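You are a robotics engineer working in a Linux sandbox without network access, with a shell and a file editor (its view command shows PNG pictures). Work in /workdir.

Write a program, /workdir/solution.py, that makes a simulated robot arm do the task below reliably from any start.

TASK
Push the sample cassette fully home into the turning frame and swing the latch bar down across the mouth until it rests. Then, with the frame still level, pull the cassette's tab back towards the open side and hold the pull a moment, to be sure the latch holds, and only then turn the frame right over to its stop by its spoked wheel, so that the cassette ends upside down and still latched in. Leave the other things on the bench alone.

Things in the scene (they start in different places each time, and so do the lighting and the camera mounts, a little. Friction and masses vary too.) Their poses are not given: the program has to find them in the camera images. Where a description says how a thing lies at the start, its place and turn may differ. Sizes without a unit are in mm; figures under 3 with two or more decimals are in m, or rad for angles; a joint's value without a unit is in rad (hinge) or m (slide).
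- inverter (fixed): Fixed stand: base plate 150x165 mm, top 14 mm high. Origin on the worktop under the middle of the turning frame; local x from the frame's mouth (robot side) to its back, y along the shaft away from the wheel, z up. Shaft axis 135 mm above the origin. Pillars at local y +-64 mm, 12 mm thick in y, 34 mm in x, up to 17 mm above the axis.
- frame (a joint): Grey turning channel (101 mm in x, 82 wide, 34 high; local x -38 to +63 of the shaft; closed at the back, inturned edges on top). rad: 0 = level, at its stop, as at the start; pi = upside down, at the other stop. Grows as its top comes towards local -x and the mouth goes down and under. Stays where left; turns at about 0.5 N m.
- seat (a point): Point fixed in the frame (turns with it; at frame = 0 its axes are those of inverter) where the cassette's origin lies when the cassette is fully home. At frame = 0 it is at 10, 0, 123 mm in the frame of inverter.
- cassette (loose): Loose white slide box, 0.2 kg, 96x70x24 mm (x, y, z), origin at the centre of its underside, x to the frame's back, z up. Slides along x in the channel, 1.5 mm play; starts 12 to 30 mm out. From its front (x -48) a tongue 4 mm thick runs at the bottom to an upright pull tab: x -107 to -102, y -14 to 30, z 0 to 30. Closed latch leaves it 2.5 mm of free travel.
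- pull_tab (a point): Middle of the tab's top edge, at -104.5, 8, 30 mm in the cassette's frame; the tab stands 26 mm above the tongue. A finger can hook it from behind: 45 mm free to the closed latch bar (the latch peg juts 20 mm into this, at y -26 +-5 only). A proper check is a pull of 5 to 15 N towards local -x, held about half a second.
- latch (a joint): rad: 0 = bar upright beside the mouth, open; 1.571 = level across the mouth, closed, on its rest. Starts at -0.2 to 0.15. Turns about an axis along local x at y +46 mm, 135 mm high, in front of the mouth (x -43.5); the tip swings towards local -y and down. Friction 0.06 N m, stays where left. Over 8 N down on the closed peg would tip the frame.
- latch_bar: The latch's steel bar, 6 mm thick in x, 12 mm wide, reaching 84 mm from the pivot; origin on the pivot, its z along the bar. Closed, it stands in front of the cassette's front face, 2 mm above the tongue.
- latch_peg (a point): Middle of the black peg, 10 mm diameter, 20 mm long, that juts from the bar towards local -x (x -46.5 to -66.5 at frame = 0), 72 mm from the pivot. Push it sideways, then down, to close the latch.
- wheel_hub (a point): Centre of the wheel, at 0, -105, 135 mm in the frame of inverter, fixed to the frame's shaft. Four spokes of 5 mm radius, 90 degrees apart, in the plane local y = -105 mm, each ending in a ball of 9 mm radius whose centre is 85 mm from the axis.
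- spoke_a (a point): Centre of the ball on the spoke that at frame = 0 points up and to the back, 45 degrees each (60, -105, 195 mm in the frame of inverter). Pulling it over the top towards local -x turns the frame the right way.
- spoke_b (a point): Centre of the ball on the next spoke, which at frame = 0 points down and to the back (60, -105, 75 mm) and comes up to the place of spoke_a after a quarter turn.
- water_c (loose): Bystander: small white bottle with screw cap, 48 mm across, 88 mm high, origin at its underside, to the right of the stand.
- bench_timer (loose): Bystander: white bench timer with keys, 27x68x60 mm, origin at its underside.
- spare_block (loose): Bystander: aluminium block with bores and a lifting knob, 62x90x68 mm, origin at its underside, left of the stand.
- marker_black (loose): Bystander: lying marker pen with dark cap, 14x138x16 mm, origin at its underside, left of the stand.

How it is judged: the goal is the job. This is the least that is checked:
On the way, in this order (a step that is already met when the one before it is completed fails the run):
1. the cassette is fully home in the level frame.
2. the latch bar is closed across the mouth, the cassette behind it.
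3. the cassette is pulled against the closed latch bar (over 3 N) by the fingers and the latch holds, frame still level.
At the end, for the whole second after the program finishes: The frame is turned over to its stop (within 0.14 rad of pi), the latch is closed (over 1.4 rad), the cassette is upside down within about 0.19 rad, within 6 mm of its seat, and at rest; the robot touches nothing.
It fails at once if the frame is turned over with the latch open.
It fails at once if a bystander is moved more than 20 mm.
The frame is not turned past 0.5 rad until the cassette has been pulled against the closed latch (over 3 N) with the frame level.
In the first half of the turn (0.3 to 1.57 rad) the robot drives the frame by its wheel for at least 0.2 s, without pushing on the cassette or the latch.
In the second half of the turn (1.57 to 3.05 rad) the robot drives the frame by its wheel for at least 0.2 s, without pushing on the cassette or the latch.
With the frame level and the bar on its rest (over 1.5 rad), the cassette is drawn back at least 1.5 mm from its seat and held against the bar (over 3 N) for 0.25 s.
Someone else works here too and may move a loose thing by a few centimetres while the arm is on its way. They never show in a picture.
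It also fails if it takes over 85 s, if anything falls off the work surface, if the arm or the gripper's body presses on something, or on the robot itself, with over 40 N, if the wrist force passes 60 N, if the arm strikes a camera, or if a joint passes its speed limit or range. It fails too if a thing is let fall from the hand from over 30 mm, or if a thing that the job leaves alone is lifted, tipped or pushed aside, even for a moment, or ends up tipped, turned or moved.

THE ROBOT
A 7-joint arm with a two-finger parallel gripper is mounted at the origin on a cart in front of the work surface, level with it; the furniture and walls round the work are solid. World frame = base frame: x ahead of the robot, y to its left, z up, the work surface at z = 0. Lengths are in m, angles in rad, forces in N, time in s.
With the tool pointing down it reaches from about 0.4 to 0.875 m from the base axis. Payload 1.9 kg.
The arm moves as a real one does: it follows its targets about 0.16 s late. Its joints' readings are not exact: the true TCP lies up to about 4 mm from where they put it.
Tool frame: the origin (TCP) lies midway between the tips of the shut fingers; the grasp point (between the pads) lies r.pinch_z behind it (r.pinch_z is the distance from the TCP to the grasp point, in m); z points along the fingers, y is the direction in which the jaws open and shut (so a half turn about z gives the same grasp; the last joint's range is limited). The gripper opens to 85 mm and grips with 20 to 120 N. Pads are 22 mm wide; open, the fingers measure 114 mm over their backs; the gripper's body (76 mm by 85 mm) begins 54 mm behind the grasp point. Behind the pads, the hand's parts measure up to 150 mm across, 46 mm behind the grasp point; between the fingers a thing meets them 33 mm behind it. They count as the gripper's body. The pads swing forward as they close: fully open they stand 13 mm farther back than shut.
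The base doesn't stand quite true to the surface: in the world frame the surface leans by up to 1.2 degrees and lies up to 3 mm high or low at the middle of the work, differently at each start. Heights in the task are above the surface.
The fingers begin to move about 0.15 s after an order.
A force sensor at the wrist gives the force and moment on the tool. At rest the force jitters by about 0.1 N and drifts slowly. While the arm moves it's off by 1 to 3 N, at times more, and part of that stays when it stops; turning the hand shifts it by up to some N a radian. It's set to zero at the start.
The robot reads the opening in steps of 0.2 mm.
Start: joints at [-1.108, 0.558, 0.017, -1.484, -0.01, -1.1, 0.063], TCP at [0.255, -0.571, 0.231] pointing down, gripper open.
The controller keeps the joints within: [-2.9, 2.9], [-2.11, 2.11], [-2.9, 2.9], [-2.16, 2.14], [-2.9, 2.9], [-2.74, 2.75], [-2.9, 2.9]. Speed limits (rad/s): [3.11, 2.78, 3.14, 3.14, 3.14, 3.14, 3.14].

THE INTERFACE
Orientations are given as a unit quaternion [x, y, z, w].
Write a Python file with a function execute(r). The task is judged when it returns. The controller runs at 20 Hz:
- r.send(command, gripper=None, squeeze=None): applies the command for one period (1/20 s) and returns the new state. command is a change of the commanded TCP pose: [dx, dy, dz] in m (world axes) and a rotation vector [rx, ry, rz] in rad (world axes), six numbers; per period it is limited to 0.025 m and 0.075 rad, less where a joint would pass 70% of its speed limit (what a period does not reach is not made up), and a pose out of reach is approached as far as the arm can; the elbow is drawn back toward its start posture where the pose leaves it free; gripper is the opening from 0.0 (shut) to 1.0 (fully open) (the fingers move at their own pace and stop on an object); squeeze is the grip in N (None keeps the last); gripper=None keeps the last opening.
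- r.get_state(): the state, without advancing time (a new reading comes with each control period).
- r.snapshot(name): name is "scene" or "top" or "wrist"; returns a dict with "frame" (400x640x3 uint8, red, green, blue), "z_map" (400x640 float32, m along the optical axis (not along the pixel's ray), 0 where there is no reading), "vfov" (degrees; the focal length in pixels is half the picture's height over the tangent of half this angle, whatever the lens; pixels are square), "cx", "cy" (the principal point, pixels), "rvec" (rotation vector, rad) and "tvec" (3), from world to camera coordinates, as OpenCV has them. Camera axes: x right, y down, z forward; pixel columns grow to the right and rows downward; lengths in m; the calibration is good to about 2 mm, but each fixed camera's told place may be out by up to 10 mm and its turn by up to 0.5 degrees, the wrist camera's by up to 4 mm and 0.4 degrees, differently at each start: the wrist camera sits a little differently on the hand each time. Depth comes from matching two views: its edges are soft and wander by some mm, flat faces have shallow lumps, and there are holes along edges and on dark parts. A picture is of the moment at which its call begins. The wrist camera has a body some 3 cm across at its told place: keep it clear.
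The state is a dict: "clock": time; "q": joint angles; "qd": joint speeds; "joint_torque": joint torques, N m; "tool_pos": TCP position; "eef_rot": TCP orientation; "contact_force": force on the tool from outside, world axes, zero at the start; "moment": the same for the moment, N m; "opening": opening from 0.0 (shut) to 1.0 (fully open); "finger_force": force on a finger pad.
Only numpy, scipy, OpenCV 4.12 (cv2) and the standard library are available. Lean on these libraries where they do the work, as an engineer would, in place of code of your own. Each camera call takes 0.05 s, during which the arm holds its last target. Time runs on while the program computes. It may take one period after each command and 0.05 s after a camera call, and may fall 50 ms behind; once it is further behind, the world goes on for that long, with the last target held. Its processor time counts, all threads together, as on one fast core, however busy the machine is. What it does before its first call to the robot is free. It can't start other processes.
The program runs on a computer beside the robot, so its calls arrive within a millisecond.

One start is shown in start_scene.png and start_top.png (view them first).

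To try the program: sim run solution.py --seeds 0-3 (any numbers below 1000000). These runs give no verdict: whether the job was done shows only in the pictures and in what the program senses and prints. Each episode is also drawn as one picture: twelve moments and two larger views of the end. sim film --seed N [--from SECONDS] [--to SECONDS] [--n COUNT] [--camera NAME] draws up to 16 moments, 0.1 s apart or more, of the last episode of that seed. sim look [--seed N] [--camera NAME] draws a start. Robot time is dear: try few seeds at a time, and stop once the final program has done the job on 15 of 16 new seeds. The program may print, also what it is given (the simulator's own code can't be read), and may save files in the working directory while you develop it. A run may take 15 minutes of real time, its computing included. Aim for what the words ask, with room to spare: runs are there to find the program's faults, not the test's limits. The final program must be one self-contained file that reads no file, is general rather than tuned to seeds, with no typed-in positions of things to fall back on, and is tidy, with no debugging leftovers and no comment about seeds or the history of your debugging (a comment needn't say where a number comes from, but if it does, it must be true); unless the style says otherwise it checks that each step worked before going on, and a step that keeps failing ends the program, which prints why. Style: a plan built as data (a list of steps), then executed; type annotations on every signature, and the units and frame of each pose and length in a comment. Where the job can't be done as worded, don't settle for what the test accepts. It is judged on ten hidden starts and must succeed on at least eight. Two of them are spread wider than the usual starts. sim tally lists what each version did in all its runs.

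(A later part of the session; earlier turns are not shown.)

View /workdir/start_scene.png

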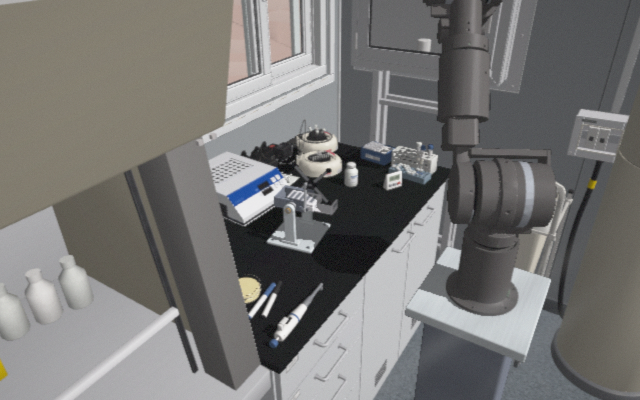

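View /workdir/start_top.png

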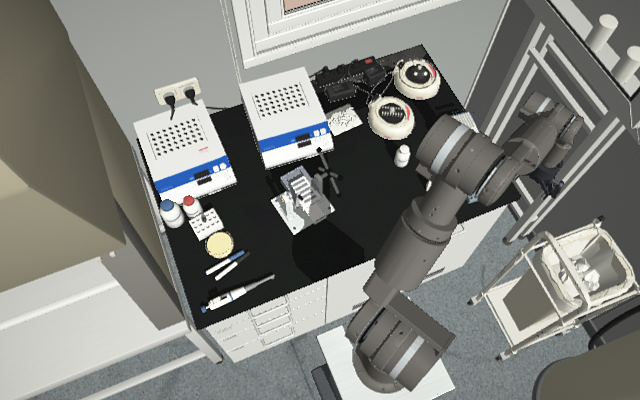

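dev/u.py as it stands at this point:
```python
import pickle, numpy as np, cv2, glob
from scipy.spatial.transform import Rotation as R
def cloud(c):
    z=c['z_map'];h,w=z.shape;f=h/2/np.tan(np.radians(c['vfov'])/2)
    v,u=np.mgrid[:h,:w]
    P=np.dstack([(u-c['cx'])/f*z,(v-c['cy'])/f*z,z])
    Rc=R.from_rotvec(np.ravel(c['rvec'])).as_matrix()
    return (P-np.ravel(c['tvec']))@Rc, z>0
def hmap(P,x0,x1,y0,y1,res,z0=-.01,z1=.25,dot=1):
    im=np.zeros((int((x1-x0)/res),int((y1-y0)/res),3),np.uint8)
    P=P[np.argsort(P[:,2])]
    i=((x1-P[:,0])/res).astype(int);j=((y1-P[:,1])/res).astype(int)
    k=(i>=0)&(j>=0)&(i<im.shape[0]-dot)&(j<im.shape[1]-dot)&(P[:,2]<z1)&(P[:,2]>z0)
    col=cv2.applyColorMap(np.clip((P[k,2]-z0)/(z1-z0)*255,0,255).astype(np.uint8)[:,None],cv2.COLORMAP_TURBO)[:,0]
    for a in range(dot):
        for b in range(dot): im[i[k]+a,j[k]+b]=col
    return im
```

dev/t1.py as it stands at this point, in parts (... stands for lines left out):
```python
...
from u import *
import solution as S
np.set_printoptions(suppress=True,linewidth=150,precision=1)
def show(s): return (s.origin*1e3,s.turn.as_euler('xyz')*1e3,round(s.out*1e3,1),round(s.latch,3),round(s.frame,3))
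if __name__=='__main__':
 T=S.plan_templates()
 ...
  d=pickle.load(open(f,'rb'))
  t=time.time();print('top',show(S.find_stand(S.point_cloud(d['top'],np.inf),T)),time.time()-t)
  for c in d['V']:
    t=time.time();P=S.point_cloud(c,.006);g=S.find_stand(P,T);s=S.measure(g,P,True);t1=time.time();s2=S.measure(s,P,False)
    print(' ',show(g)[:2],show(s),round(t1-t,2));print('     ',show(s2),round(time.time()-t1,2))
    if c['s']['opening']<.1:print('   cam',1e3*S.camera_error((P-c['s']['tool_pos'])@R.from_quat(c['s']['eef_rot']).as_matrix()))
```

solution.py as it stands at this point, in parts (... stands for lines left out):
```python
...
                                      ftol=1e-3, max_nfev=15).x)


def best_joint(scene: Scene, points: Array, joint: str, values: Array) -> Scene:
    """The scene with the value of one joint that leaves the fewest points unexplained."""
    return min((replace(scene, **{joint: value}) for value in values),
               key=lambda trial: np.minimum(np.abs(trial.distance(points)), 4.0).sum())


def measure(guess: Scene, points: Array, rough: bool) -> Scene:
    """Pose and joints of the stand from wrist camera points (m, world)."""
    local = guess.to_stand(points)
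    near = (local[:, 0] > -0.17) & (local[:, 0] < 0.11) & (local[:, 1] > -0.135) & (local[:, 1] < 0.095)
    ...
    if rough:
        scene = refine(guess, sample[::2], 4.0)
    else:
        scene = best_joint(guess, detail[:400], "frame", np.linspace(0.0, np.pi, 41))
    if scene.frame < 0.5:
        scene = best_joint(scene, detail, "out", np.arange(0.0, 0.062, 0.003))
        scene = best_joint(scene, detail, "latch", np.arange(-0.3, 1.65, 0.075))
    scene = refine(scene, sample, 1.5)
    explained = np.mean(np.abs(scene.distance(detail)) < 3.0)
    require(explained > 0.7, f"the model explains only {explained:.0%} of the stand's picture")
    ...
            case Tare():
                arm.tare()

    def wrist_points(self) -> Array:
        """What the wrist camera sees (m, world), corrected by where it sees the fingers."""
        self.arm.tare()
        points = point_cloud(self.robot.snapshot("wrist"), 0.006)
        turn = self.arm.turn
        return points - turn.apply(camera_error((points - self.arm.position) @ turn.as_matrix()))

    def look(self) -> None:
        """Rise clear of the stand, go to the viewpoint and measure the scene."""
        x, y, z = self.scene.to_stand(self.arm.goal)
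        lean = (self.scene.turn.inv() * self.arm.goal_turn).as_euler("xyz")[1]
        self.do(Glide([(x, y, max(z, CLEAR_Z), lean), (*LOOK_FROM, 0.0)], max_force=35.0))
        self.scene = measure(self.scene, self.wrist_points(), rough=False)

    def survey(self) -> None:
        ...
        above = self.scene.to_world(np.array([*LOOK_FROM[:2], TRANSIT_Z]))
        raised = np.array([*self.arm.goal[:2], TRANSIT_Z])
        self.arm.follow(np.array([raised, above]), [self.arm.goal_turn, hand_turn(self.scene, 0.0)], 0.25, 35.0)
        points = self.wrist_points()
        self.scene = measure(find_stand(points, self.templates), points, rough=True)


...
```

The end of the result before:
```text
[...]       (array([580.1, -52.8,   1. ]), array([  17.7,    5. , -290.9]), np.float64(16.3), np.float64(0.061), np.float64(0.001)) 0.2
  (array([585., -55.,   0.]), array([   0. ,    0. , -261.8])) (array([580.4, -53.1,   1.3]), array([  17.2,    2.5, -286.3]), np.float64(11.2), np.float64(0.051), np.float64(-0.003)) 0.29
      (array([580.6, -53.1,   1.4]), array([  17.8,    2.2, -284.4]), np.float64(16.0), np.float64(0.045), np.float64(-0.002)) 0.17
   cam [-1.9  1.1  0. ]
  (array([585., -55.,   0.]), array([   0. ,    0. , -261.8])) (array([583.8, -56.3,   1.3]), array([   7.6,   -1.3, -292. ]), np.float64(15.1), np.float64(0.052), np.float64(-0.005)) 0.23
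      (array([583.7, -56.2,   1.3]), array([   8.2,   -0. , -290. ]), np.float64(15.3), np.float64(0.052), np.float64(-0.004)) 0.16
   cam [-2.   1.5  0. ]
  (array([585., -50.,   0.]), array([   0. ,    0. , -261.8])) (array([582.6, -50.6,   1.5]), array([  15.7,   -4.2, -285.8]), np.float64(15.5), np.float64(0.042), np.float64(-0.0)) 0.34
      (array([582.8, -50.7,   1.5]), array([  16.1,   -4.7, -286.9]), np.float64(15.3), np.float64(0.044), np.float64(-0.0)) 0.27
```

```bash
cd /workdir; python3 - <<'E'
s=open('solution.py').read()
a=s.index('def best_joint');b=s.index('def measure')
s=s[:a]+'''def best_joint(scene: Scene, points: Array, eye: Array, joint: str, values: Array) -> Scene:
    """The scene with the value of one joint that best explains points seen from eye (m, world).

    The space just in front of each point must be empty, which tells a thin part's faces apart."""
    rays = eye - points
    in_front = points + 0.005 * rays / np.linalg.norm(rays, axis=1, keepdims=True)
    both = np.vstack([points, in_front])

    def cost(trial: Scene) -> float:
        on, before = np.split(trial.distance(both), 2)
        return np.minimum(np.abs(on), 4.0).sum() + 2.0 * np.clip(-before, 0.0, 2.0).sum()
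    return min((replace(scene, **{joint: value}) for value in values), key=cost)


'''+s[b:]
s=s.replace('def measure(guess: Scene, points: Array, rough: bool) -> Scene:\n    """Pose and joints of the stand from wrist camera points (m, world)."""','def measure(guess: Scene, points: Array, eye: Array, rough: bool) -> Scene:\n    """Pose and joints of the stand from points that the wrist camera saw from eye (m, world)."""')
s=s.replace('detail[:400], "frame"','detail[:300], eye, "frame"')
s=s.replace('''        scene = best_joint(scene, detail, "out", np.arange(0.0, 0.062, 0.003))
        scene = best_joint(scene, detail, "latch", np.arange(-0.3, 1.65, 0.075))
''','''        front = detail[guess.to_stand(detail)[:, 0] < -0.03]
        scene = best_joint(scene, front, eye, "out", np.arange(0.0, 0.062, 0.002))
        scene = best_joint(scene, front, eye, "latch", np.arange(-0.3, 1.65, 0.05))
''')
s=s.replace('''    def wrist_points(self) -> Array:
        """What the wrist camera sees (m, world), corrected by where it sees the fingers."""
        self.arm.tare()
        points = point_cloud(self.robot.snapshot("wrist"), 0.006)
        turn = self.arm.turn
        return points - turn.apply(camera_error((points - self.arm.position) @ turn.as_matrix()))
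''','''    def wrist_view(self) -> tuple[Array, Array]:
        """The wrist camera's points and its place (m, world), corrected by where it sees the fingers."""
        self.arm.tare()
        shot = self.robot.snapshot("wrist")
        points = point_cloud(shot, 0.006)
        eye = -Rotation.from_rotvec(np.ravel(shot["rvec"])).inv().apply(np.ravel(shot["tvec"]))
        turn = self.arm.turn
        error = turn.apply(camera_error((points - self.arm.position) @ turn.as_matrix()))
        return points - error, eye - error
''')
s=s.replace("self.wrist_points(), rough=False","*self.wrist_view(), rough=False").replace("points = self.wrist_points()","points, eye = self.wrist_view()").replace("points, rough=True","points, eye, rough=True")
open('solution.py','w').write(s)
t=open('dev/t1.py').read()
t=t.replace("t=time.time();P=","eye=-R.from_rotvec(np.ravel(c['rvec'])).inv().apply(np.ravel(c['tvec']));t=time.time();P=").replace("P,True","P,eye,True").replace("P,False","P,eye,False").replace("round(s.out*1e3,1),round(s.latch,3),round(s.frame,3)","'out %.1f latch %.3f frame %.3f'%(s.out*1e3,s.latch,s.frame)")
open('dev/t1.py','w').write(t)
E
cat > dev/shim.py <<'E'

import pickle as _pk, time as _tm
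_execute=execute; _LOG=[]; _SH=[]; _EV=[]; _J=[None]
np.set_printoptions(suppress=True,linewidth=170,precision=1)
_send=Arm.send
def _s(self,a,b):
    _send(self,a,b); _LOG.append((self.state,self.goal.copy(),self.zero.copy()))
Arm.send=_s
_do=Job.do
def _d(self,m):
    i=len(_LOG)
    try: _do(self,m)
    finally:
        _EV.append((i,len(_LOG),repr(type(m).__name__),self.scene.origin,self.scene.turn.as_quat()))
        if _LOG[i:] and not isinstance(m,Tare):
            F=np.array([s['contact_force']-z for s,g,z in _LOG[i:]]); k=np.argmax(np.linalg.norm(F,axis=1))
            if _VERB or isinstance(m,Press): print('  %5.2f %s dur %.2f'%(self.arm.state['clock'],type(m).__name__,len(F)*DT),self.scene.to_stand(self.arm.position)*1e3,'Fmax',self.scene.turn.inv().apply(F[k]))
Job.do=_d
_me=measure
def measure(g,p,e,rough):
    s=_me(g,p,e,rough)
    print('%5.2f LOOK'%_LOG[-1][0]['clock'],s.origin*1e3,s.turn.as_euler('xyz')*1e3,'out %.1f latch %.3f frame %.3f'%(s.out*1e3,s.latch,s.frame))
    _SH[-1]['scene']=(s.origin,s.turn.as_quat(),s.out,s.latch,s.frame)
    return s
class _R:
    def __init__(s,r): s.r=r
    def send(s,*a,**k): return s.r.send(*a,**k)
    def get_state(s): return s.r.get_state()
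    def snapshot(s,n):
        c=s.r.snapshot(n); c['s']=_LOG[-1][0] if _LOG else None; _SH.append(c); return c
def execute(r):
    try: _execute(_R(r))
    finally:
        n='/workdir/dev/log_%d.pkl'%(_tm.time()*1000); print(n); _pk.dump((_LOG,_SH,_EV),open(n,'wb'))
E
cat > dev/mk.sh <<'E'
cd /workdir; (cat solution.py; echo "_VERB=${1:-0}"; cat dev/shim.py) > dev/run.py
E
cd dev; OMP_NUM_THREADS=1 python3 t1.py; sh mk.sh 1; cd ..; sim run dev/run.py --seeds 0
```

```text
top (array([595.,  70.,   0.]), array([   0. ,    0. , -261.8]), 'out 20.0 latch 0.000 frame 0.000') 0.052617788314819336
  (array([600.,  65.,   0.]), array([   0. ,    0. , -261.8])) (array([592.8,  59.7,   0.5]), array([  -4.9,   22.6, -252.6]), 'out 14.7 latch -0.042 frame 0.007') 0.32
      (array([592.6,  59.7,   0.5]), array([  -5.7,   22.1, -249.3]), 'out 14.4 latch -0.055 frame 0.005') 0.18
  (array([600.,  60.,   0.]), array([   0. ,    0. , -261.8])) (array([592. ,  59.5,   0.2]), array([  -6.2,   23.3, -245.9]), 'out 14.2 latch -0.005 frame 0.006') 0.28
      (array([592.1,  59.5,   0.2]), array([  -5.6,   22.5, -243.9]), 'out 14.2 latch -0.004 frame 0.004') 0.18
   cam [-0.8 -2.7  0. ]
  (array([595.,  60.,   0.]), array([   0. ,    0. , -261.8])) (array([590.9,  55.6,   0.4]), array([  -8.5,   17.9, -247.9]), 'out 13.3 latch -0.018 frame 0.006') 0.29
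      (array([591. ,  55.3,   0.5]), array([  -7.6,   17.4, -247.8]), 'out 13.1 latch -0.023 frame 0.006') 0.22
   cam [-0.6 -2.8  0. ]
  (array([605.,  60.,   0.]), array([   0. ,    0. , -261.8])) (array([596.4,  57.6,   0.4]), array([  -3.4,   18.4, -251. ]), 'out 14.1 latch -0.041 frame 0.006') 0.28
      (array([596.4,  57.5,   0.3]), array([  -4.2,   18.4, -247. ]), 'out 14.3 latch -0.041 frame 0.006') 0.19
top (array([595., -60.,   0.]), array([   0. ,    0. , -261.8]), 'out 20.0 latch 0.000 frame 0.000') 0.04047989845275879
  (array([585., -50.,   0.]), array([   0. ,    0. , -261.8])) (array([579.6, -52.6,   0.9]), array([  16.3,    6.3, -288.2]), 'out 15.9 latch 0.081 frame 0.002') 0.3
      (array([580. , -52.8,   1. ]), array([  17.8,    4.7, -287.5]), 'out 16.0 latch 0.057 frame 0.001') 0.18
  (array([585., -55.,   0.]), array([   0. ,    0. , -261.8])) (array([580.5, -53.1,   1.3]), array([  17.3,    2.5, -286. ]), 'out 16.0 latch 0.035 frame -0.002') 0.27
      (array([580.6, -53.2,   1.3]), array([  17.2,    2.9, -285.2]), 'out 16.3 latch 0.048 frame -0.001') 0.18
   cam [-1.9  1.1  0. ]
  (array([585., -55.,   0.]), array([   0. ,    0. , -261.8])) (array([583.8, -56.3,   1.3]), array([   7.6,   -1.3, -292.1]), 'out 15.4 latch 0.052 frame -0.005') 0.28
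      (array([583.8, -56.1,   1.3]), array([   9. ,   -0.7, -289.9]), 'out 15.4 latch 0.052 frame -0.005') 0.21
   cam [-2.   1.5  0. ]
  (array([585., -50.,   0.]), array([   0. ,    0. , -261.8])) (array([582.6, -50.6,   1.5]), array([  15.6,   -4.2, -286.3]), 'out 15.5 latch 0.043 frame -0.000') 0.27
      (array([582.6, -50.9,   1.5]), array([  15.4,   -3.4, -287.1]), 'out 15.4 latch 0.039 frame 0.000') 0.19
seed 0: ran (49.68 s, 0.53 s of it while the program computed)
  peaks (forces smoothed over 0.04 s; joint_speed as a share of its limit): {'wrist_N': 16.25, 'joint_speed': 0.43}
  printed:
     3.70 LOOK [582.2 -50.6   1. ] [  19.2    5.6 -284.7] out 16.5 latch 0.058 frame 0.004
       4.37 Glide dur 0.45 [-37.7 -33.6 316.8] Fmax [ 1.8 -0.1  2.3]
     5.07 LOOK [583.2 -51.6   1.3] [  18.8    0.4 -287.7] out 16.2 latch 0.047 frame -0.001
       6.33 Glide dur 1.05 [-160.3    5.   189.2] Fmax [-1.7  1.9  0.1]
       7.03 Glide dur 0.70 [-159.1    4.1  141.9] Fmax [ 0.6  0.2 -1.8]
       9.12 Glide dur 1.40 [-114.8    4.   135.4] Fmax [-2.6 -0.1 -0.1]
      10.62 Press dur 1.50 [-107.2    3.8  135.1] Fmax [-7.8 -0.9  5.3]
      11.12 Glide dur 0.50 [-112.2    5.7  134.2] Fmax [-8.  -0.8  5.6]
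      12.18 Glide dur 1.05 [-60.9 -29.  291.7] Fmax [-3.2  0.4  0.9]
    12.88 LOOK [582.8 -51.9   1.2] [  16.7    3.3 -289.3] out 1.4 latch 0.050 frame 0.002
      14.28 Glide dur 1.35 [-62.8  71.1 205.8] Fmax [-1.   0.4  2.1]
      16.82 Glide dur 1.85 [-63.8  -0.7 166.1] Fmax [0.9 1.4 0.4]
      17.68 Glide dur 0.85 [-63.4  -6.  196.5] Fmax [0.8 1.3 0.2]
      20.07 Glide dur 1.70 [-66.4 -26.9 146.9] Fmax [-1.2 -0.9  1. ]
      21.48 Press dur 1.40 [-66.5 -26.6 139.7] Fmax [-1.4 -0.5  7.5]
      22.02 Glide dur 0.55 [-71.  -26.7 150.6] Fmax [-1.5 -0.6  7.6]
      22.82 Glide dur 0.80 [-53.4 -33.1 283. ] Fmax [-1.6 -0.7 -0.2]
    23.52 LOOK [582.8 -51.8   1.3] [  16.4    0.2 -286.3] out 1.1 latch 1.577 frame -0.003
      24.48 Glide dur 0.85 [-64.3   4.7 192.3] Fmax [ 1.3 -1.   0.9]
      25.28 Glide dur 0.80 [-68.9   8.4 140.4] Fmax [ 0.4 -1.3  0.1]
      26.53 Glide dur 0.55 [-77.6   6.6 133.9] Fmax [ 0.2 -0.8 -0.8]
      28.53 Press dur 2.00 [-83.7   6.9 136.4] Fmax [10.1 -0.5 -3.8]
      29.08 Glide dur 0.55 [-76.2   7.  136.8] Fmax [10.5 -0.2 -4. ]
      30.03 Glide dur 0.95 [-51.3 -22.1 285.3] Fmax [-0.8  1.7 -2.4]
    30.73 LOOK [583.1 -52.2   1.3] [  17.    -0.1 -288. ] out 2.9 latch 1.572 frame -0.003
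      31.70 Glide dur 0.85 [ 76.2 -99.1 256. ] Fmax [-0.1  1.5 -0.9]
      32.55 Glide dur 0.85 [  90.9 -105.4  186. ] Fmax [ 1.  -0.1 -1. ]
      35.85 Glide dur 2.60 [ -35.6 -104.8  204.7] Fmax [7.9 3.7 7.7]
      36.30 Glide dur 0.45 [ -37.2 -105.7  203. ] Fmax [ 9.5 -1.8 -4. ]
      37.50 Glide dur 1.20 [-45.6 -38.2 295.9] Fmax [ 1.  -0.9 -4.7]
    38.20 LOOK [582.9 -52.4   1.2] [  15.8    1.8 -291. ] out 2.9 latch 1.572 frame 1.542
      39.10 Glide dur 0.85 [ 76.7 -99.1 256.4] Fmax [-2.   0.2  0.3]
      39.95 Glide dur 0.85 [  92.6 -105.6  184.8] Fmax [-1.7  0.7 -0.3]
      43.20 Glide dur 2.55 [ -31.8 -105.5  205.1] Fmax [9.2 2.2 7.1]
      45.85 Press dur 2.65 [ -39.4 -105.1  199.5] Fmax [ 5.2 -1.5 12.3]
      46.35 Glide dur 0.50 [ -35.3 -105.6  201.8] Fmax [ 5.2 -1.4 12.5]
      47.55 Glide dur 1.20 [-44.8 -37.7 297.7] Fmax [ 0.  -0.  -4.8]
    48.25 LOOK [581.5 -52.2   0.2] [  11.9    5.6 -286.6] out 3.0 latch 1.583 frame 3.137
    done: the cassette is latched in and upside down
    /workdir/dev/log_1799215287202.pkl
seed 0 drawn, picture: /workdir/pics/film_4_0.png
1 run
```

View /workdir/pics/film_4_0.png

```bash
cd /workdir/dev; cat > tr.py <<'E'
from u import *
import sys
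np.set_printoptions(suppress=True,linewidth=170,precision=1,floatmode='fixed',sign=' ')
L,SH,EV=pickle.load(open(sys.argv[1],'rb'))
rng=[tuple(map(float,a.split(':'))) for a in sys.argv[2:]]
for i,j,n,o,q in EV:
    Rr=R.from_quat(q).inv()
    for k in range(i,j):
        s,g,z=L[k]
        for a,b,st in rng:
            if a<=s['clock']<=b and k%int(st)==0: print('%5.2f'%s['clock'],n[1:3],Rr.apply(g-o)*1e3,Rr.apply(s['tool_pos']-o)*1e3,Rr.apply(s['contact_force']-z))
E
python3 tr.py log_1799215287202.pkl 7:11.2:2 14.2:17:3 17.6:22.1:1 26:29:2 32.5:36.3:2 42.5:46.4:2
```

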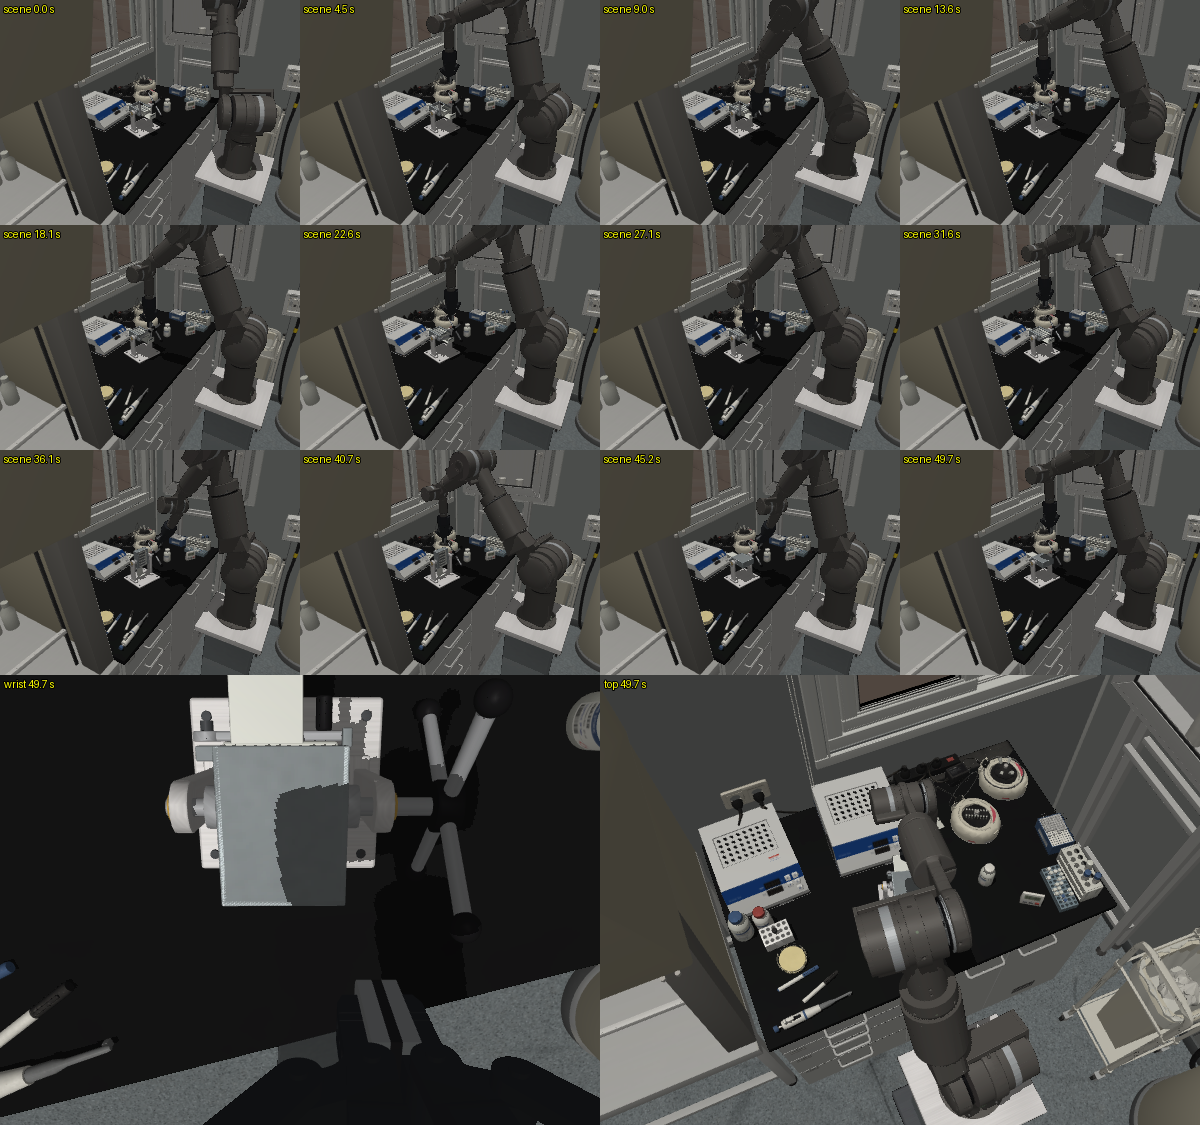

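```text
 7.03 Gl [-159.2    4.0  136.6] [-159.1    4.1  141.9] [ 0.4 -0.2 -1.3]
 7.12 Ta [-159.2    4.0  136.0] [-159.2    3.9  137.7] [-0.2  0.5 -0.4]
 7.22 Ta [-159.2    4.0  136.0] [-159.8    3.7  135.9] [ 0.1  0.5 -1.1]
 7.33 Ta [-159.2    4.0  136.0] [-160.2    3.7  135.5] [ 0.6  0.4 -0.9]
 7.42 Ta [-159.2    4.0  136.0] [-160.2    3.8  135.5] [ 0.3  0.3 -1.0]
 7.53 Ta [-159.2    4.0  136.0] [-160.3    3.7  135.3] [ 0.6  0.4 -0.9]
 7.62 Ta [-159.2    4.0  136.0] [-160.4    3.5  135.0] [ 0.5  0.5 -1.2]
 7.72 Ta [-159.2    4.0  136.0] [-160.5    3.4  134.8] [ 0.4  0.5 -1.0]
 7.83 Gl [-159.1    4.0  136.0] [-160.5    3.4  134.8] [ 0.1  0.1 -0.1]
 7.92 Gl [-157.8    4.0  136.0] [-160.5    3.4  134.6] [ 0.1  0.2  0.2]
 8.03 Gl [-155.3    4.0  136.0] [-160.2    3.4  134.3] [-0.4 -0.2 -0.2]
 8.12 Gl [-152.0    4.0  136.0] [-157.0    4.2  135.1] [-0.8 -0.0  0.5]
 8.22 Gl [-148.0    4.0  136.0] [-152.6    3.0  135.8] [-0.8 -0.5  0.8]
 8.32 Gl [-143.4    4.0  136.0] [-148.2    2.9  135.8] [-0.2 -1.2  0.8]
 8.43 Gl [-138.6    4.0  136.0] [-143.6    3.6  135.6] [-0.4 -0.5  0.5]
 8.53 Gl [-133.6    4.0  136.0] [-138.8    3.9  135.4] [-0.6  0.0 -0.1]
 8.62 Gl [-128.8    4.0  136.0] [-133.9    4.0  135.4] [-0.2 -1.1 -0.3]
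 8.72 Gl [-124.3    4.0  136.0] [-129.0    4.2  135.4] [ 0.2 -0.1  0.5]
 8.82 Gl [-120.2    4.0  136.0] [-124.6    4.3  135.3] [-0.5  0.2 -0.6]
 8.93 Gl [-116.9    4.0  136.0] [-120.6    4.0  135.4] [-0.9 -0.3  0.8]
 9.03 Gl [-114.5    4.0  136.0] [-117.3    4.1  135.4] [-0.9 -0.7  0.3]
 9.12 Gl [-113.2    4.0  136.0] [-114.8    4.0  135.4] [-0.7 -0.4  0.1]
 9.22 Pr [-112.7    4.0  136.0] [-113.4    4.0  135.4] [-0.9 -0.5 -0.3]
 9.32 Pr [-112.2    4.0  136.0] [-112.7    4.0  135.5] [-0.7 -0.2  0.0]
 9.43 Pr [-111.6    4.0  136.0] [-112.1    4.1  135.5] [-0.8 -0.3 -0.0]
 9.53 Pr [-111.1    4.0  136.0] [-111.5    4.1  135.6] [-0.6 -0.3 -0.4]
 9.62 Pr [-110.5    4.0  136.0] [-110.9    4.1  135.5] [-0.5 -0.3  0.1]
 9.72 Pr [-110.0    4.0  136.0] [-110.3    4.1  135.5] [-0.8 -0.7 -0.2]
 9.82 Pr [-109.4    4.0  136.0] [-109.8    4.1  135.5] [-0.5 -0.6  0.1]
 9.93 Pr [-108.9    4.0  136.0] [-109.2    4.0  135.5] [-0.7 -0.5  0.3]
10.03 Pr [-108.3    4.0  136.0] [-108.7    4.0  135.5] [-1.0 -0.5 -0.2]
10.12 Pr [-107.8    4.0  136.0] [-108.2    4.1  135.5] [-0.8 -0.1  0.2]
10.22 Pr [-107.3    4.0  136.0] [-107.6    4.1  135.5] [-1.0 -0.3  0.2]
10.32 Pr [-106.8    4.0  136.0] [-107.4    4.0  135.4] [-2.7 -0.5  2.0]
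10.43 Pr [-106.3    4.0  136.0] [-107.3    3.9  135.3] [-4.9 -0.8  3.4]
10.53 Pr [-106.1    4.0  136.0] [-107.2    3.8  135.2] [-6.9 -0.9  4.4]
10.62 Pr [-105.9    4.0  136.0] [-107.2    3.8  135.1] [-7.8 -0.9  5.3]
10.72 Gl [-106.3    4.0  136.0] [-107.2    3.8  135.1] [-8.0 -1.0  5.4]
10.82 Gl [-109.0    4.0  136.0] [-107.2    3.8  135.1] [-7.9 -0.9  5.5]
10.93 Gl [-113.0    4.0  136.0] [-107.2    3.8  135.1] [-7.8 -1.3  5.4]
11.03 Gl [-117.0    4.0  136.0] [-107.7    4.8  134.9] [ 0.5 -0.5  0.4]
11.12 Gl [-119.6    4.0  136.0] [-112.2    5.7  134.2] [-0.7 -0.6  0.1]
14.22 Gl [-64.0  69.4 199.6] [-62.7  71.3 210.3] [-0.1  0.7 -0.4]
14.38 Ta [-64.0  69.4 196.9] [-62.8  70.4 200.1] [ 0.3 -0.4 -0.2]
14.53 Ta [-64.0  69.4 196.9] [-62.4  69.9 197.7] [-0.0  0.4  0.2]
14.68 Ta [-64.0  69.4 196.9] [-62.1  68.9 196.5] [ 0.3  0.1 -0.2]
14.82 Ta [-64.0  69.4 196.9] [-63.6  68.6 194.9] [-0.1  0.0 -0.1]
14.97 Ta [-64.0  69.4 196.9] [-63.9  68.9 196.2] [-0.0  0.1 -0.2]
15.12 Gl [-64.0  68.7 196.9] [-63.8  68.8 197.1] [-0.2 -0.1  0.2]
15.28 Gl [-64.0  65.3 196.9] [-63.8  67.2 197.2] [ 0.2 -0.1  0.0]
15.43 Gl [-64.0  59.5 196.9] [-63.8  63.0 197.3] [ 0.5  0.2  0.1]
15.57 Gl [-64.0  51.9 196.6] [-63.7  56.8 197.3] [ 0.2  0.4  0.5]
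15.72 Gl [-64.0  43.1 195.2] [-63.7  48.9 196.7] [ 0.6  1.2  0.8]
15.88 Gl [-64.0  33.8 192.4] [-63.7  39.7 194.9] [-0.2  0.8  1.4]
16.02 Gl [-64.0  24.7 188.2] [-63.6  30.5 191.7] [ 0.3  0.1  1.1]
16.18 Gl [-64.0  16.5 183.0] [-63.5  22.0 188.1] [ 0.0  1.2 -0.4]
16.32 Gl [-64.0   9.6 177.3] [-63.2  14.3 184.4] [-0.2  1.3 -0.0]
16.48 Gl [-64.0   4.4 171.8] [-63.2   7.6 177.9] [ 0.4  0.5  0.9]
16.62 Gl [-64.0   0.8 167.3] [-63.6   2.8 171.4] [ 0.1  0.4  0.5]
16.77 Gl [-64.0  -1.2 164.5] [-63.8  -0.1 167.0] [ 0.3  0.2  0.7]
16.93 Gl [-64.0  -1.0 163.9] [-63.8  -1.5 164.9] [ 0.7  0.7  0.3]
17.62 Gl [-64.0 -12.3 195.9] [-64.1  -2.6 196.2] [-0.2  0.5 -0.6]
17.68 Gl [-64.0 -14.0 195.9] [-63.4  -6.0 196.5] [-0.6  0.2 -0.0]
17.73 Ta [-64.0 -14.6 195.9] [-62.8  -9.0 196.8] [-0.5 -0.2 -0.1]
17.77 Ta [-64.0 -14.6 195.9] [-62.3 -11.4 196.9] [-0.2 -0.0 -0.2]
17.82 Ta [-64.0 -14.6 195.9] [-61.9 -13.0 197.0] [ 0.3 -0.3  0.3]
17.88 Ta [-64.0 -14.6 195.9] [-61.7 -13.6 197.2] [ 0.1  0.1 -0.3]
17.93 Ta [-64.0 -14.6 195.9] [-61.5 -13.8 197.3] [ 0.1  0.2 -0.0]
17.98 Ta [-64.0 -14.6 195.9] [-61.4 -13.8 197.5] [ 0.0  0.2  0.3]
18.02 Ta [-64.0 -14.6 195.9] [-61.2 -13.9 197.6] [ 0.3  0.1  0.2]
18.07 Ta [-64.0 -14.6 195.9] [-61.2 -14.0 197.7] [ 0.3  0.3  0.3]
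18.12 Ta [-64.0 -14.6 195.9] [-61.6 -14.2 197.6] [ 0.6  0.3  0.3]
18.18 Ta [-64.0 -14.6 195.9] [-62.9 -14.6 196.8] [ 0.1 -0.2 -0.4]
18.23 Ta [-64.0 -14.6 195.9] [-64.2 -15.0 196.0] [-0.2 -0.9 -0.1]
18.27 Ta [-64.0 -14.6 195.9] [-65.0 -15.2 195.5] [ 0.1 -0.3 -0.0]
18.32 Ta [-64.0 -14.6 195.9] [-65.5 -15.4 195.2] [ 0.4 -0.4  0.2]
18.38 Ta [-64.0 -14.6 195.9] [-65.8 -15.5 195.1] [ 0.3 -0.3  0.4]
18.43 Gl [-64.0 -14.6 195.9] [-66.0 -15.5 195.0] [-0.2 -0.1  0.0]
18.48 Gl [-64.0 -14.6 195.8] [-66.2 -15.6 194.9] [ 0.2 -0.1 -0.1]
18.52 Gl [-64.0 -14.6 195.4] [-66.4 -15.6 194.8] [ 0.1 -0.2  0.2]
18.57 Gl [-64.0 -14.6 194.8] [-66.6 -15.7 194.6] [-0.0  0.0  0.2]
18.62 Gl [-64.0 -14.6 193.9] [-66.9 -15.8 194.3] [-0.3  0.3 -0.5]
18.68 Gl [-64.0 -14.6 192.9] [-67.4 -15.8 194.0] [ 0.0  0.3 -0.1]
18.73 Gl [-64.0 -14.6 191.7] [-67.6 -15.9 193.6] [-0.5  0.1 -0.3]
18.77 Gl [-64.0 -14.6 190.2] [-67.2 -15.8 193.2] [-0.0  0.2 -0.1]
18.82 Gl [-64.0 -14.6 188.7] [-66.8 -15.6 192.7] [-0.4  0.6 -0.1]
18.88 Gl [-64.0 -14.6 187.0] [-66.5 -15.6 191.8] [-0.1  0.3 -0.1]
18.93 Gl [-64.0 -14.6 185.1] [-66.4 -15.6 190.2] [ 0.4  0.1  0.0]
18.98 Gl [-64.0 -14.6 183.2] [-66.4 -15.7 188.1] [-0.4 -0.1 -0.4]
19.02 Gl [-64.0 -14.6 181.2] [-66.4 -15.7 185.7] [-0.1 -0.1 -0.2]
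19.07 Gl [-64.0 -14.6 179.1] [-66.5 -15.8 183.2] [-0.4 -0.2 -0.6]
19.12 Gl [-64.0 -15.6 177.1] [-66.5 -16.0 180.8] [-0.4 -0.1  0.1]
19.18 Gl [-64.0 -16.7 175.2] [-66.6 -16.4 178.5] [-0.7  0.6 -0.0]
19.23 Gl [-64.0 -17.8 173.3] [-66.5 -17.2 176.3] [-0.5  0.6  0.3]
19.27 Gl [-64.0 -18.8 171.2] [-66.5 -18.2 174.3] [-0.7 -0.1  0.7]
19.32 Gl [-64.0 -19.7 169.2] [-66.5 -19.4 172.4] [-0.7 -1.0  0.9]
19.38 Gl [-64.0 -20.7 167.1] [-66.5 -20.5 170.4] [-1.1 -0.7  0.2]
19.43 Gl [-64.0 -21.5 165.0] [-66.5 -21.6 168.4] [-0.9 -0.4  0.9]
19.48 Gl [-64.0 -22.2 163.0] [-66.5 -22.5 166.3] [-1.2 -0.9  1.0]
19.52 Gl [-64.0 -22.8 161.0] [-66.4 -23.4 164.3] [-0.8 -0.8  1.0]
19.57 Gl [-64.0 -23.4 159.0] [-66.3 -24.1 162.2] [-0.4 -0.5  1.2]
19.62 Gl [-64.0 -23.9 157.1] [-66.3 -24.8 160.2] [-0.8 -0.2  1.1]
19.68 Gl [-64.0 -24.3 155.3] [-66.2 -25.4 158.3] [-1.0 -0.6  0.8]
19.73 Gl [-64.0 -24.7 153.7] [-66.2 -25.9 156.4] [-0.8 -0.7  1.1]
19.77 Gl [-64.0 -24.9 152.1] [-66.2 -26.4 154.6] [-0.5 -0.7  0.9]
19.82 Gl [-64.0 -25.1 150.7] [-66.2 -26.8 153.0] [-0.6 -1.1  0.4]
19.88 Gl [-64.0 -25.3 149.5] [-66.2 -26.8 151.4] [-0.6 -1.2  0.2]
19.93 Gl [-64.0 -25.4 148.5] [-66.2 -26.7 150.0] [-0.1 -0.8  1.0]
19.98 Gl [-64.0 -25.5 147.7] [-66.3 -26.7 148.7] [ 0.1 -0.9  0.8]
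20.02 Gl [-64.0 -25.6 147.0] [-66.3 -26.8 147.7] [ 0.1 -0.5  0.6]
20.07 Gl [-64.0 -25.7 146.7] [-66.4 -26.9 146.9] [ 0.2 -0.0  0.4]
20.12 Pr [-64.0 -25.7 146.5] [-66.4 -26.9 146.2] [ 0.1 -0.4  0.7]
20.18 Pr [-64.0 -25.7 146.3] [-66.4 -26.9 145.8] [ 0.2 -0.3  0.9]
20.23 Pr [-64.0 -25.7 146.0] [-66.4 -26.9 145.5] [-0.2 -0.4  0.5]
20.27 Pr [-64.0 -25.7 145.8] [-66.5 -26.9 145.2] [ 0.1 -0.6  0.5]
20.32 Pr [-64.0 -25.7 145.6] [-66.5 -26.9 145.0] [ 0.1 -0.4  0.6]
20.38 Pr [-64.0 -25.7 145.3] [-66.5 -26.8 144.8] [ 0.1 -0.7  0.6]
20.43 Pr [-64.0 -25.7 145.0] [-66.5 -26.8 144.5] [ 0.1 -0.6  0.5]
20.48 Pr [-64.0 -25.7 144.8] [-66.5 -26.8 144.2] [ 0.2 -0.5  0.6]
20.52 Pr [-64.0 -25.7 144.5] [-66.5 -26.8 143.9] [ 0.3 -0.7  0.6]
20.57 Pr [-64.0 -25.7 144.3] [-66.5 -26.8 143.7] [ 0.4 -0.4  0.6]
20.62 Pr [-64.0 -25.7 144.0] [-66.5 -26.8 143.4] [ 0.3 -0.4  0.4]
20.68 Pr [-64.0 -25.7 143.8] [-66.5 -26.8 143.1] [ 0.4 -0.3  0.3]
20.73 Pr [-64.0 -25.7 143.5] [-66.5 -26.7 142.9] [ 0.1 -0.3  0.3]
20.77 Pr [-64.0 -25.7 143.2] [-66.5 -26.7 142.6] [ 0.0 -0.4  0.6]
20.82 Pr [-64.0 -25.7 143.0] [-66.5 -26.7 142.3] [ 0.0 -0.5  0.8]
20.88 Pr [-64.0 -25.7 142.7] [-66.6 -26.7 142.1] [ 0.2 -0.5  0.7]
20.93 Pr [-64.0 -25.7 142.5] [-66.6 -26.7 141.8] [-0.2 -0.5  0.3]
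20.98 Pr [-64.0 -25.7 142.3] [-66.6 -26.6 141.5] [ 0.1 -0.4  0.4]
21.02 Pr [-64.0 -25.7 142.0] [-66.6 -26.6 141.3] [-0.2 -0.3  0.6]
21.07 Pr [-64.0 -25.7 141.7] [-66.6 -26.6 141.0] [ 0.2 -0.4  0.6]
21.12 Pr [-64.0 -25.7 141.5] [-66.6 -26.6 140.8] [-0.1 -0.3  0.7]
21.18 Pr [-64.0 -25.7 141.2] [-66.6 -26.6 140.5] [-0.1 -0.5  0.8]
21.23 Pr [-64.0 -25.7 141.0] [-66.6 -26.6 140.2] [ 0.2 -0.4  0.9]
21.27 Pr [-64.0 -25.7 140.7] [-66.6 -26.6 140.0] [-0.2 -0.4  2.6]
21.32 Pr [-64.0 -25.7 140.5] [-66.6 -26.6 139.9] [-0.7 -0.5  4.5]
21.38 Pr [-64.0 -25.7 140.4] [-66.5 -26.6 139.8] [-1.2 -0.4  6.4]
21.43 Pr [-64.0 -25.7 140.5] [-66.5 -26.6 139.7] [-1.2 -0.3  7.2]
21.48 Pr [-64.0 -25.7 140.8] [-66.5 -26.6 139.7] [-1.4 -0.5  7.5]
21.52 Gl [-64.0 -25.7 141.1] [-66.5 -26.6 139.6] [-1.5 -0.5  7.4]
21.57 Gl [-64.0 -25.7 141.5] [-66.5 -26.6 139.6] [-1.5 -0.5  7.6]
21.62 Gl [-64.0 -25.7 142.7] [-66.5 -26.6 139.6] [-1.5 -0.6  7.6]
21.68 Gl [-64.0 -25.8 144.5] [-66.5 -26.6 139.6] [-1.6 -0.5  7.5]
21.73 Gl [-64.0 -25.8 146.8] [-66.6 -26.6 139.6] [-0.8 -0.1  7.7]
21.77 Gl [-64.0 -25.8 149.3] [-67.0 -26.6 139.8] [ 4.2  1.9  3.7]
21.82 Gl [-64.0 -25.9 151.8] [-68.6 -26.9 140.6] [ 0.6  0.6 -0.7]
21.88 Gl [-64.0 -25.9 154.3] [-70.5 -27.0 142.1] [-0.2 -0.2 -0.3]
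21.93 Gl [-64.0 -25.9 156.5] [-71.8 -27.1 144.3] [-0.0  0.8  0.6]
21.98 Gl [-64.0 -26.0 158.4] [-72.1 -27.0 147.2] [-1.1 -0.0 -0.1]
22.02 Gl [-64.0 -26.0 159.6] [-71.0 -26.7 150.6] [-0.6  0.5  0.0]
22.07 Gl [-64.0 -26.0 160.0] [-69.5 -26.8 153.6] [ 0.2  0.0  0.5]
26.08 Gl [-69.5   8.0 136.0] [-69.7   6.9 135.6] [ 0.1  0.1  0.1]
26.18 Gl [-71.0   8.0 136.0] [-69.7   6.9 135.6] [ 0.4  0.1  0.1]
26.28 Gl [-73.5   8.0 136.0] [-71.7   6.7 134.5] [-0.2  0.3 -0.6]
26.38 Gl [-76.1   8.0 136.0] [-74.4   6.5 133.2] [ 0.2 -0.8 -0.8]
26.48 Gl [-78.2   8.0 136.0] [-76.8   6.5 133.3] [ 0.1 -0.1 -0.3]
26.58 Pr [-79.0   8.0 136.0] [-78.2   6.7 134.6] [-0.0 -0.3 -0.4]
26.68 Pr [-79.6   8.0 136.0] [-78.9   6.8 135.5] [-0.2  0.1 -0.6]
26.78 Pr [-80.2   8.0 136.0] [-79.5   6.8 135.7] [ 0.2 -0.4 -0.6]
26.88 Pr [-80.8   8.0 136.0] [-80.2   6.8 135.7] [-0.0 -0.3 -0.6]
26.98 Pr [-81.4   8.0 136.0] [-80.8   6.8 135.7] [-0.0 -0.3 -0.6]
27.08 Pr [-82.0   8.0 136.0] [-81.3   6.8 135.8] [ 0.8 -0.1 -1.1]
27.18 Pr [-82.5   8.0 136.0] [-81.8   6.8 135.8] [ 0.7  0.0 -0.9]
27.28 Pr [-83.1   8.0 136.0] [-82.5   6.8 135.9] [ 0.9  0.2 -1.3]
27.38 Pr [-83.7   8.0 136.0] [-83.0   6.8 135.9] [ 0.8  0.1 -1.2]
27.48 Pr [-84.2   8.0 136.0] [-83.5   6.8 135.9] [ 1.5 -0.3 -1.3]
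27.58 Pr [-84.7   8.0 136.0] [-83.6   6.7 136.0] [ 3.6 -0.0 -2.0]
27.68 Pr [-85.2   8.0 136.0] [-83.6   6.8 136.1] [ 5.8 -0.0 -3.0]
27.78 Pr [-85.4   8.0 136.0] [-83.6   6.8 136.2] [ 7.1  0.1 -3.2]
27.88 Pr [-85.6   8.0 136.0] [-83.6   6.8 136.3] [ 7.8  0.1 -3.6]
27.98 Pr [-85.8   8.0 136.0] [-83.6   6.8 136.3] [ 8.3  0.1 -3.6]
28.08 Pr [-85.9   8.0 136.0] [-83.7   7.0 136.3] [ 9.5 -1.2 -3.4]
28.18 Pr [-85.9   8.0 136.0] [-83.7   6.9 136.4] [ 9.5 -0.5 -3.8]
28.28 Pr [-86.0   8.0 136.0] [-83.7   6.9 136.4] [ 9.5 -0.6 -3.9]
28.38 Pr [-86.0   8.0 136.0] [-83.7   6.9 136.4] [ 9.9 -0.6 -4.0]
28.48 Pr [-86.0   8.0 136.0] [-83.7   6.9 136.4] [10.0 -0.6 -3.9]
28.58 Gl [-86.0   8.0 136.0] [-83.6   6.9 136.4] [10.2 -0.5 -4.2]
28.68 Gl [-84.6   8.0 136.0] [-83.7   6.9 136.4] [10.3 -0.3 -4.0]
28.78 Gl [-81.0   8.0 136.0] [-83.7   6.9 136.4] [10.4 -0.3 -4.0]
28.88 Gl [-76.5   8.0 136.0] [-83.5   7.0 136.5] [ 4.6 -1.4 -2.1]
28.98 Gl [-72.3   8.0 136.0] [-81.9   7.4 136.8] [-0.0  0.1 -0.6]
32.50 Gl [  90.3 -105.0  180.2] [  91.0 -105.2  190.1] [ 0.2  0.9 -0.2]
32.60 Ta [  90.3 -105.0  177.5] [  90.7 -105.7  182.9] [ 0.4 -1.0 -0.2]
32.70 Ta [  90.3 -105.0  177.5] [  90.6 -106.0  179.7] [ 0.4  0.0 -0.1]
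32.80 Ta [  90.3 -105.0  177.5] [  90.8 -106.0  179.0] [ 0.1 -0.2  0.1]
32.90 Ta [  90.3 -105.0  177.5] [  90.9 -105.9  178.7] [-0.1 -0.2  0.2]
33.00 Ta [  90.3 -105.0  177.5] [  90.8 -105.7  178.4] [-0.1 -0.3  0.4]
33.10 Ta [  90.3 -105.0  177.5] [  90.4 -105.2  177.9] [-0.0  0.1  0.4]
33.20 Ta [  90.3 -105.0  177.5] [  90.3 -104.9  177.6] [ 0.3 -0.1  0.1]
33.30 Gl [  90.3 -105.0  177.5] [  90.2 -104.9  177.4] [-0.0  0.0 -0.0]
33.40 Gl [  89.7 -105.0  177.5] [  90.0 -104.9  177.1] [-0.0  0.1  0.1]
33.50 Gl [  87.9 -105.0  177.5] [  89.1 -104.9  176.1] [-0.2  0.3 -0.1]
33.60 Gl [  85.0 -105.0  177.5] [  86.9 -105.0  174.2] [ 0.6 -0.3 -0.7]
33.70 Gl [  81.2 -105.0  177.5] [  84.1 -105.2  173.8] [ 0.3  0.2 -0.2]
33.80 Gl [  77.7 -105.0  180.3] [  80.9 -105.3  175.9] [ 0.8 -0.3 -0.0]
33.90 Gl [  74.0 -105.0  184.3] [  78.6 -105.3  179.6] [ 5.0 -0.5 -3.9]
34.00 Gl [  69.5 -105.0  188.6] [  75.5 -105.4  183.8] [ 4.9  0.1 -4.1]
34.10 Gl [  64.3 -105.0  192.9] [  71.6 -105.5  188.1] [ 4.7  0.7 -4.0]
34.20 Gl [  58.4 -105.0  197.2] [  66.9 -106.0  192.6] [ 5.6  3.3 -4.3]
34.30 Gl [  51.9 -105.0  201.2] [  61.1 -106.2  197.0] [ 5.4  2.8 -4.1]
34.40 Gl [  44.8 -105.0  204.7] [  54.5 -106.1  201.1] [ 5.9  2.3 -3.2]
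34.50 Gl [  37.2 -105.0  207.8] [  47.0 -106.1  204.9] [ 6.7  2.8 -1.8]
34.60 Gl [  29.3 -105.0  210.1] [  38.6 -106.1  208.1] [ 6.3  2.3 -1.3]
34.70 Gl [  21.3 -105.0  211.8] [  31.0 -106.0  210.3] [ 6.4  2.2 -1.4]
34.80 Gl [  13.2 -105.0  212.8] [  24.6 -106.1  211.6] [ 7.9  3.1  5.4]
34.90 Gl [   5.3 -105.0  213.1] [  17.7 -106.1  212.9] [ 6.5  3.1  7.3]
35.00 Gl [  -2.3 -105.0  212.7] [   9.4 -106.1  214.1] [ 6.7  0.8  1.2]
35.10 Gl [  -9.5 -105.0  211.6] [   1.4 -106.0  214.3] [ 7.5  0.4  1.7]
35.20 Gl [ -16.1 -105.0  209.9] [  -5.7 -106.0  213.8] [ 5.5  0.3  4.4]
35.30 Gl [ -21.9 -105.0  207.9] [ -12.2 -106.0  212.7] [ 3.4 -1.1  8.2]
35.40 Gl [ -27.0 -105.0  205.7] [ -18.3 -105.8  210.9] [ 4.1 -1.5  5.8]
35.50 Gl [ -31.1 -105.0  203.6] [ -23.8 -105.7  208.6] [ 3.8 -2.9  6.2]
35.60 Gl [ -34.5 -105.0  201.6] [ -28.6 -105.3  206.3] [ 4.0 -4.5  4.1]
35.70 Gl [ -36.9 -105.0  200.1] [ -32.5 -105.2  204.8] [ 8.5 -5.3 -4.3]
35.80 Gl [ -38.4 -105.0  199.1] [ -34.7 -104.8  205.0] [ 9.7 -2.6 -5.1]
35.90 Gl [ -38.9 -105.0  198.7] [ -36.3 -104.9  204.2] [ 9.5 -1.8 -4.0]
36.00 Gl [ -37.6 -105.0  199.5] [ -36.9 -104.9  203.7] [ 8.2 -1.3 -1.5]
36.10 Gl [ -34.6 -105.0  201.3] [ -37.7 -105.1  203.2] [ 8.4  1.5 -1.9]
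36.20 Gl [ -31.3 -105.0  203.4] [ -38.1 -105.2  202.6] [ 5.8  4.4  0.2]
36.30 Gl [ -29.0 -105.0  204.8] [ -37.2 -105.7  203.0] [ 0.8 -0.1 -3.6]
42.55 Gl [ -11.1 -105.0  211.2] [  -0.6 -106.2  214.8] [ 5.9  0.9 -0.7]
42.65 Gl [ -17.2 -105.0  209.6] [  -7.2 -106.1  214.1] [ 6.5 -0.3  2.4]
42.75 Gl [ -22.4 -105.0  207.7] [ -13.3 -106.1  213.0] [ 4.4 -0.6  5.2]
42.85 Gl [ -26.8 -105.0  205.8] [ -18.8 -106.0  211.4] [ 4.1 -1.0  5.3]
42.95 Gl [ -30.4 -105.0  204.0] [ -23.6 -105.8  209.4] [ 3.6 -1.7  4.2]
43.05 Gl [ -32.9 -105.0  202.6] [ -27.6 -105.6  207.4] [ 3.9 -2.3  4.2]
43.15 Gl [ -34.5 -105.0  201.6] [ -30.7 -105.5  205.7] [ 3.7 -2.6  3.7]
43.25 Pr [ -35.0 -105.0  201.3] [ -32.7 -105.5  204.7] [ 4.0 -2.2  2.6]
43.35 Pr [ -35.3 -105.0  201.0] [ -33.4 -105.5  204.5] [ 6.0 -2.9 -0.5]
43.45 Pr [ -35.6 -105.0  200.7] [ -33.8 -105.5  204.5] [ 8.2 -3.1 -4.0]
43.55 Pr [ -36.0 -105.0  200.4] [ -34.0 -105.5  204.5] [ 8.7 -3.5 -4.9]
43.65 Pr [ -36.3 -105.0  200.1] [ -34.3 -105.5  204.4] [ 8.9 -3.4 -4.8]
43.75 Pr [ -36.6 -105.0  199.7] [ -34.6 -105.4  204.4] [ 8.7 -3.3 -4.9]
43.85 Pr [ -37.0 -105.0  199.4] [ -34.9 -105.3  204.3] [ 9.1 -3.1 -5.0]
43.95 Pr [ -37.3 -105.0  199.0] [ -35.1 -105.3  204.3] [ 9.4 -3.1 -5.2]
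44.05 Pr [ -37.7 -105.0  198.7] [ -35.4 -105.2  204.2] [ 9.6 -3.5 -5.2]
44.15 Pr [ -38.0 -105.0  198.4] [ -35.7 -105.2  204.2] [ 9.6 -2.9 -5.4]
44.25 Pr [ -38.3 -105.0  198.0] [ -36.0 -105.2  203.9] [ 8.6 -2.9 -3.5]
44.35 Pr [ -38.7 -105.0  197.7] [ -36.5 -105.2  203.4] [ 6.2 -2.7 -1.5]
44.45 Pr [ -39.0 -105.0  197.4] [ -36.8 -105.2  203.1] [ 5.7 -2.3 -0.7]
44.55 Pr [ -39.3 -105.0  197.0] [ -37.1 -105.2  202.8] [ 5.6 -2.5  0.1]
44.65 Pr [ -39.6 -105.0  196.7] [ -37.6 -105.2  202.4] [ 4.8 -2.9  1.9]
44.75 Pr [ -39.9 -105.0  196.4] [ -38.4 -105.3  201.2] [ 2.6 -1.2  3.2]
44.85 Pr [ -40.2 -105.0  196.1] [ -38.9 -105.1  200.3] [ 3.0 -2.1  3.5]
44.95 Pr [ -40.5 -105.0  195.8] [ -39.1 -105.1  200.1] [ 3.4 -1.8  3.2]
45.05 Pr [ -40.8 -105.0  195.5] [ -39.3 -105.1  199.9] [ 3.3 -2.3  3.6]
45.15 Pr [ -41.1 -105.0  195.3] [ -39.4 -105.1  199.8] [ 3.5 -2.3  4.9]
45.25 Pr [ -41.4 -105.0  195.0] [ -39.4 -105.1  199.7] [ 4.2 -1.9  6.0]
45.35 Pr [ -41.6 -105.0  194.8] [ -39.4 -105.1  199.7] [ 4.1 -2.0  7.8]
45.45 Pr [ -41.8 -105.0  194.6] [ -39.4 -105.1  199.7] [ 4.4 -2.0  8.8]
45.55 Pr [ -42.0 -105.0  194.4] [ -39.4 -105.1  199.6] [ 4.8 -1.9  9.6]
45.65 Pr [ -42.1 -105.0  194.3] [ -39.4 -105.1  199.6] [ 4.8 -1.6 10.6]
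45.75 Pr [ -42.2 -105.0  194.1] [ -39.5 -105.1  199.5] [ 5.0 -1.6 11.4]
45.85 Pr [ -42.3 -105.0  194.0] [ -39.4 -105.1  199.5] [ 5.2 -1.5 12.3]
45.95 Gl [ -42.0 -105.0  194.3] [ -39.5 -105.2  199.5] [ 4.9 -1.4 12.3]
46.05 Gl [ -39.4 -105.0  196.4] [ -39.3 -105.1  199.6] [ 4.3 -1.5  6.9]
46.15 Gl [ -35.5 -105.0  199.5] [ -39.0 -105.1  199.7] [ 1.6 -0.4 -1.5]
46.25 Gl [ -31.6 -105.0  202.6] [ -37.4 -105.3  200.5] [ 1.1 -0.2 -3.3]
46.35 Gl [ -29.0 -105.0  204.7] [ -35.3 -105.6  201.8] [ 1.0 -0.5 -3.9]
```

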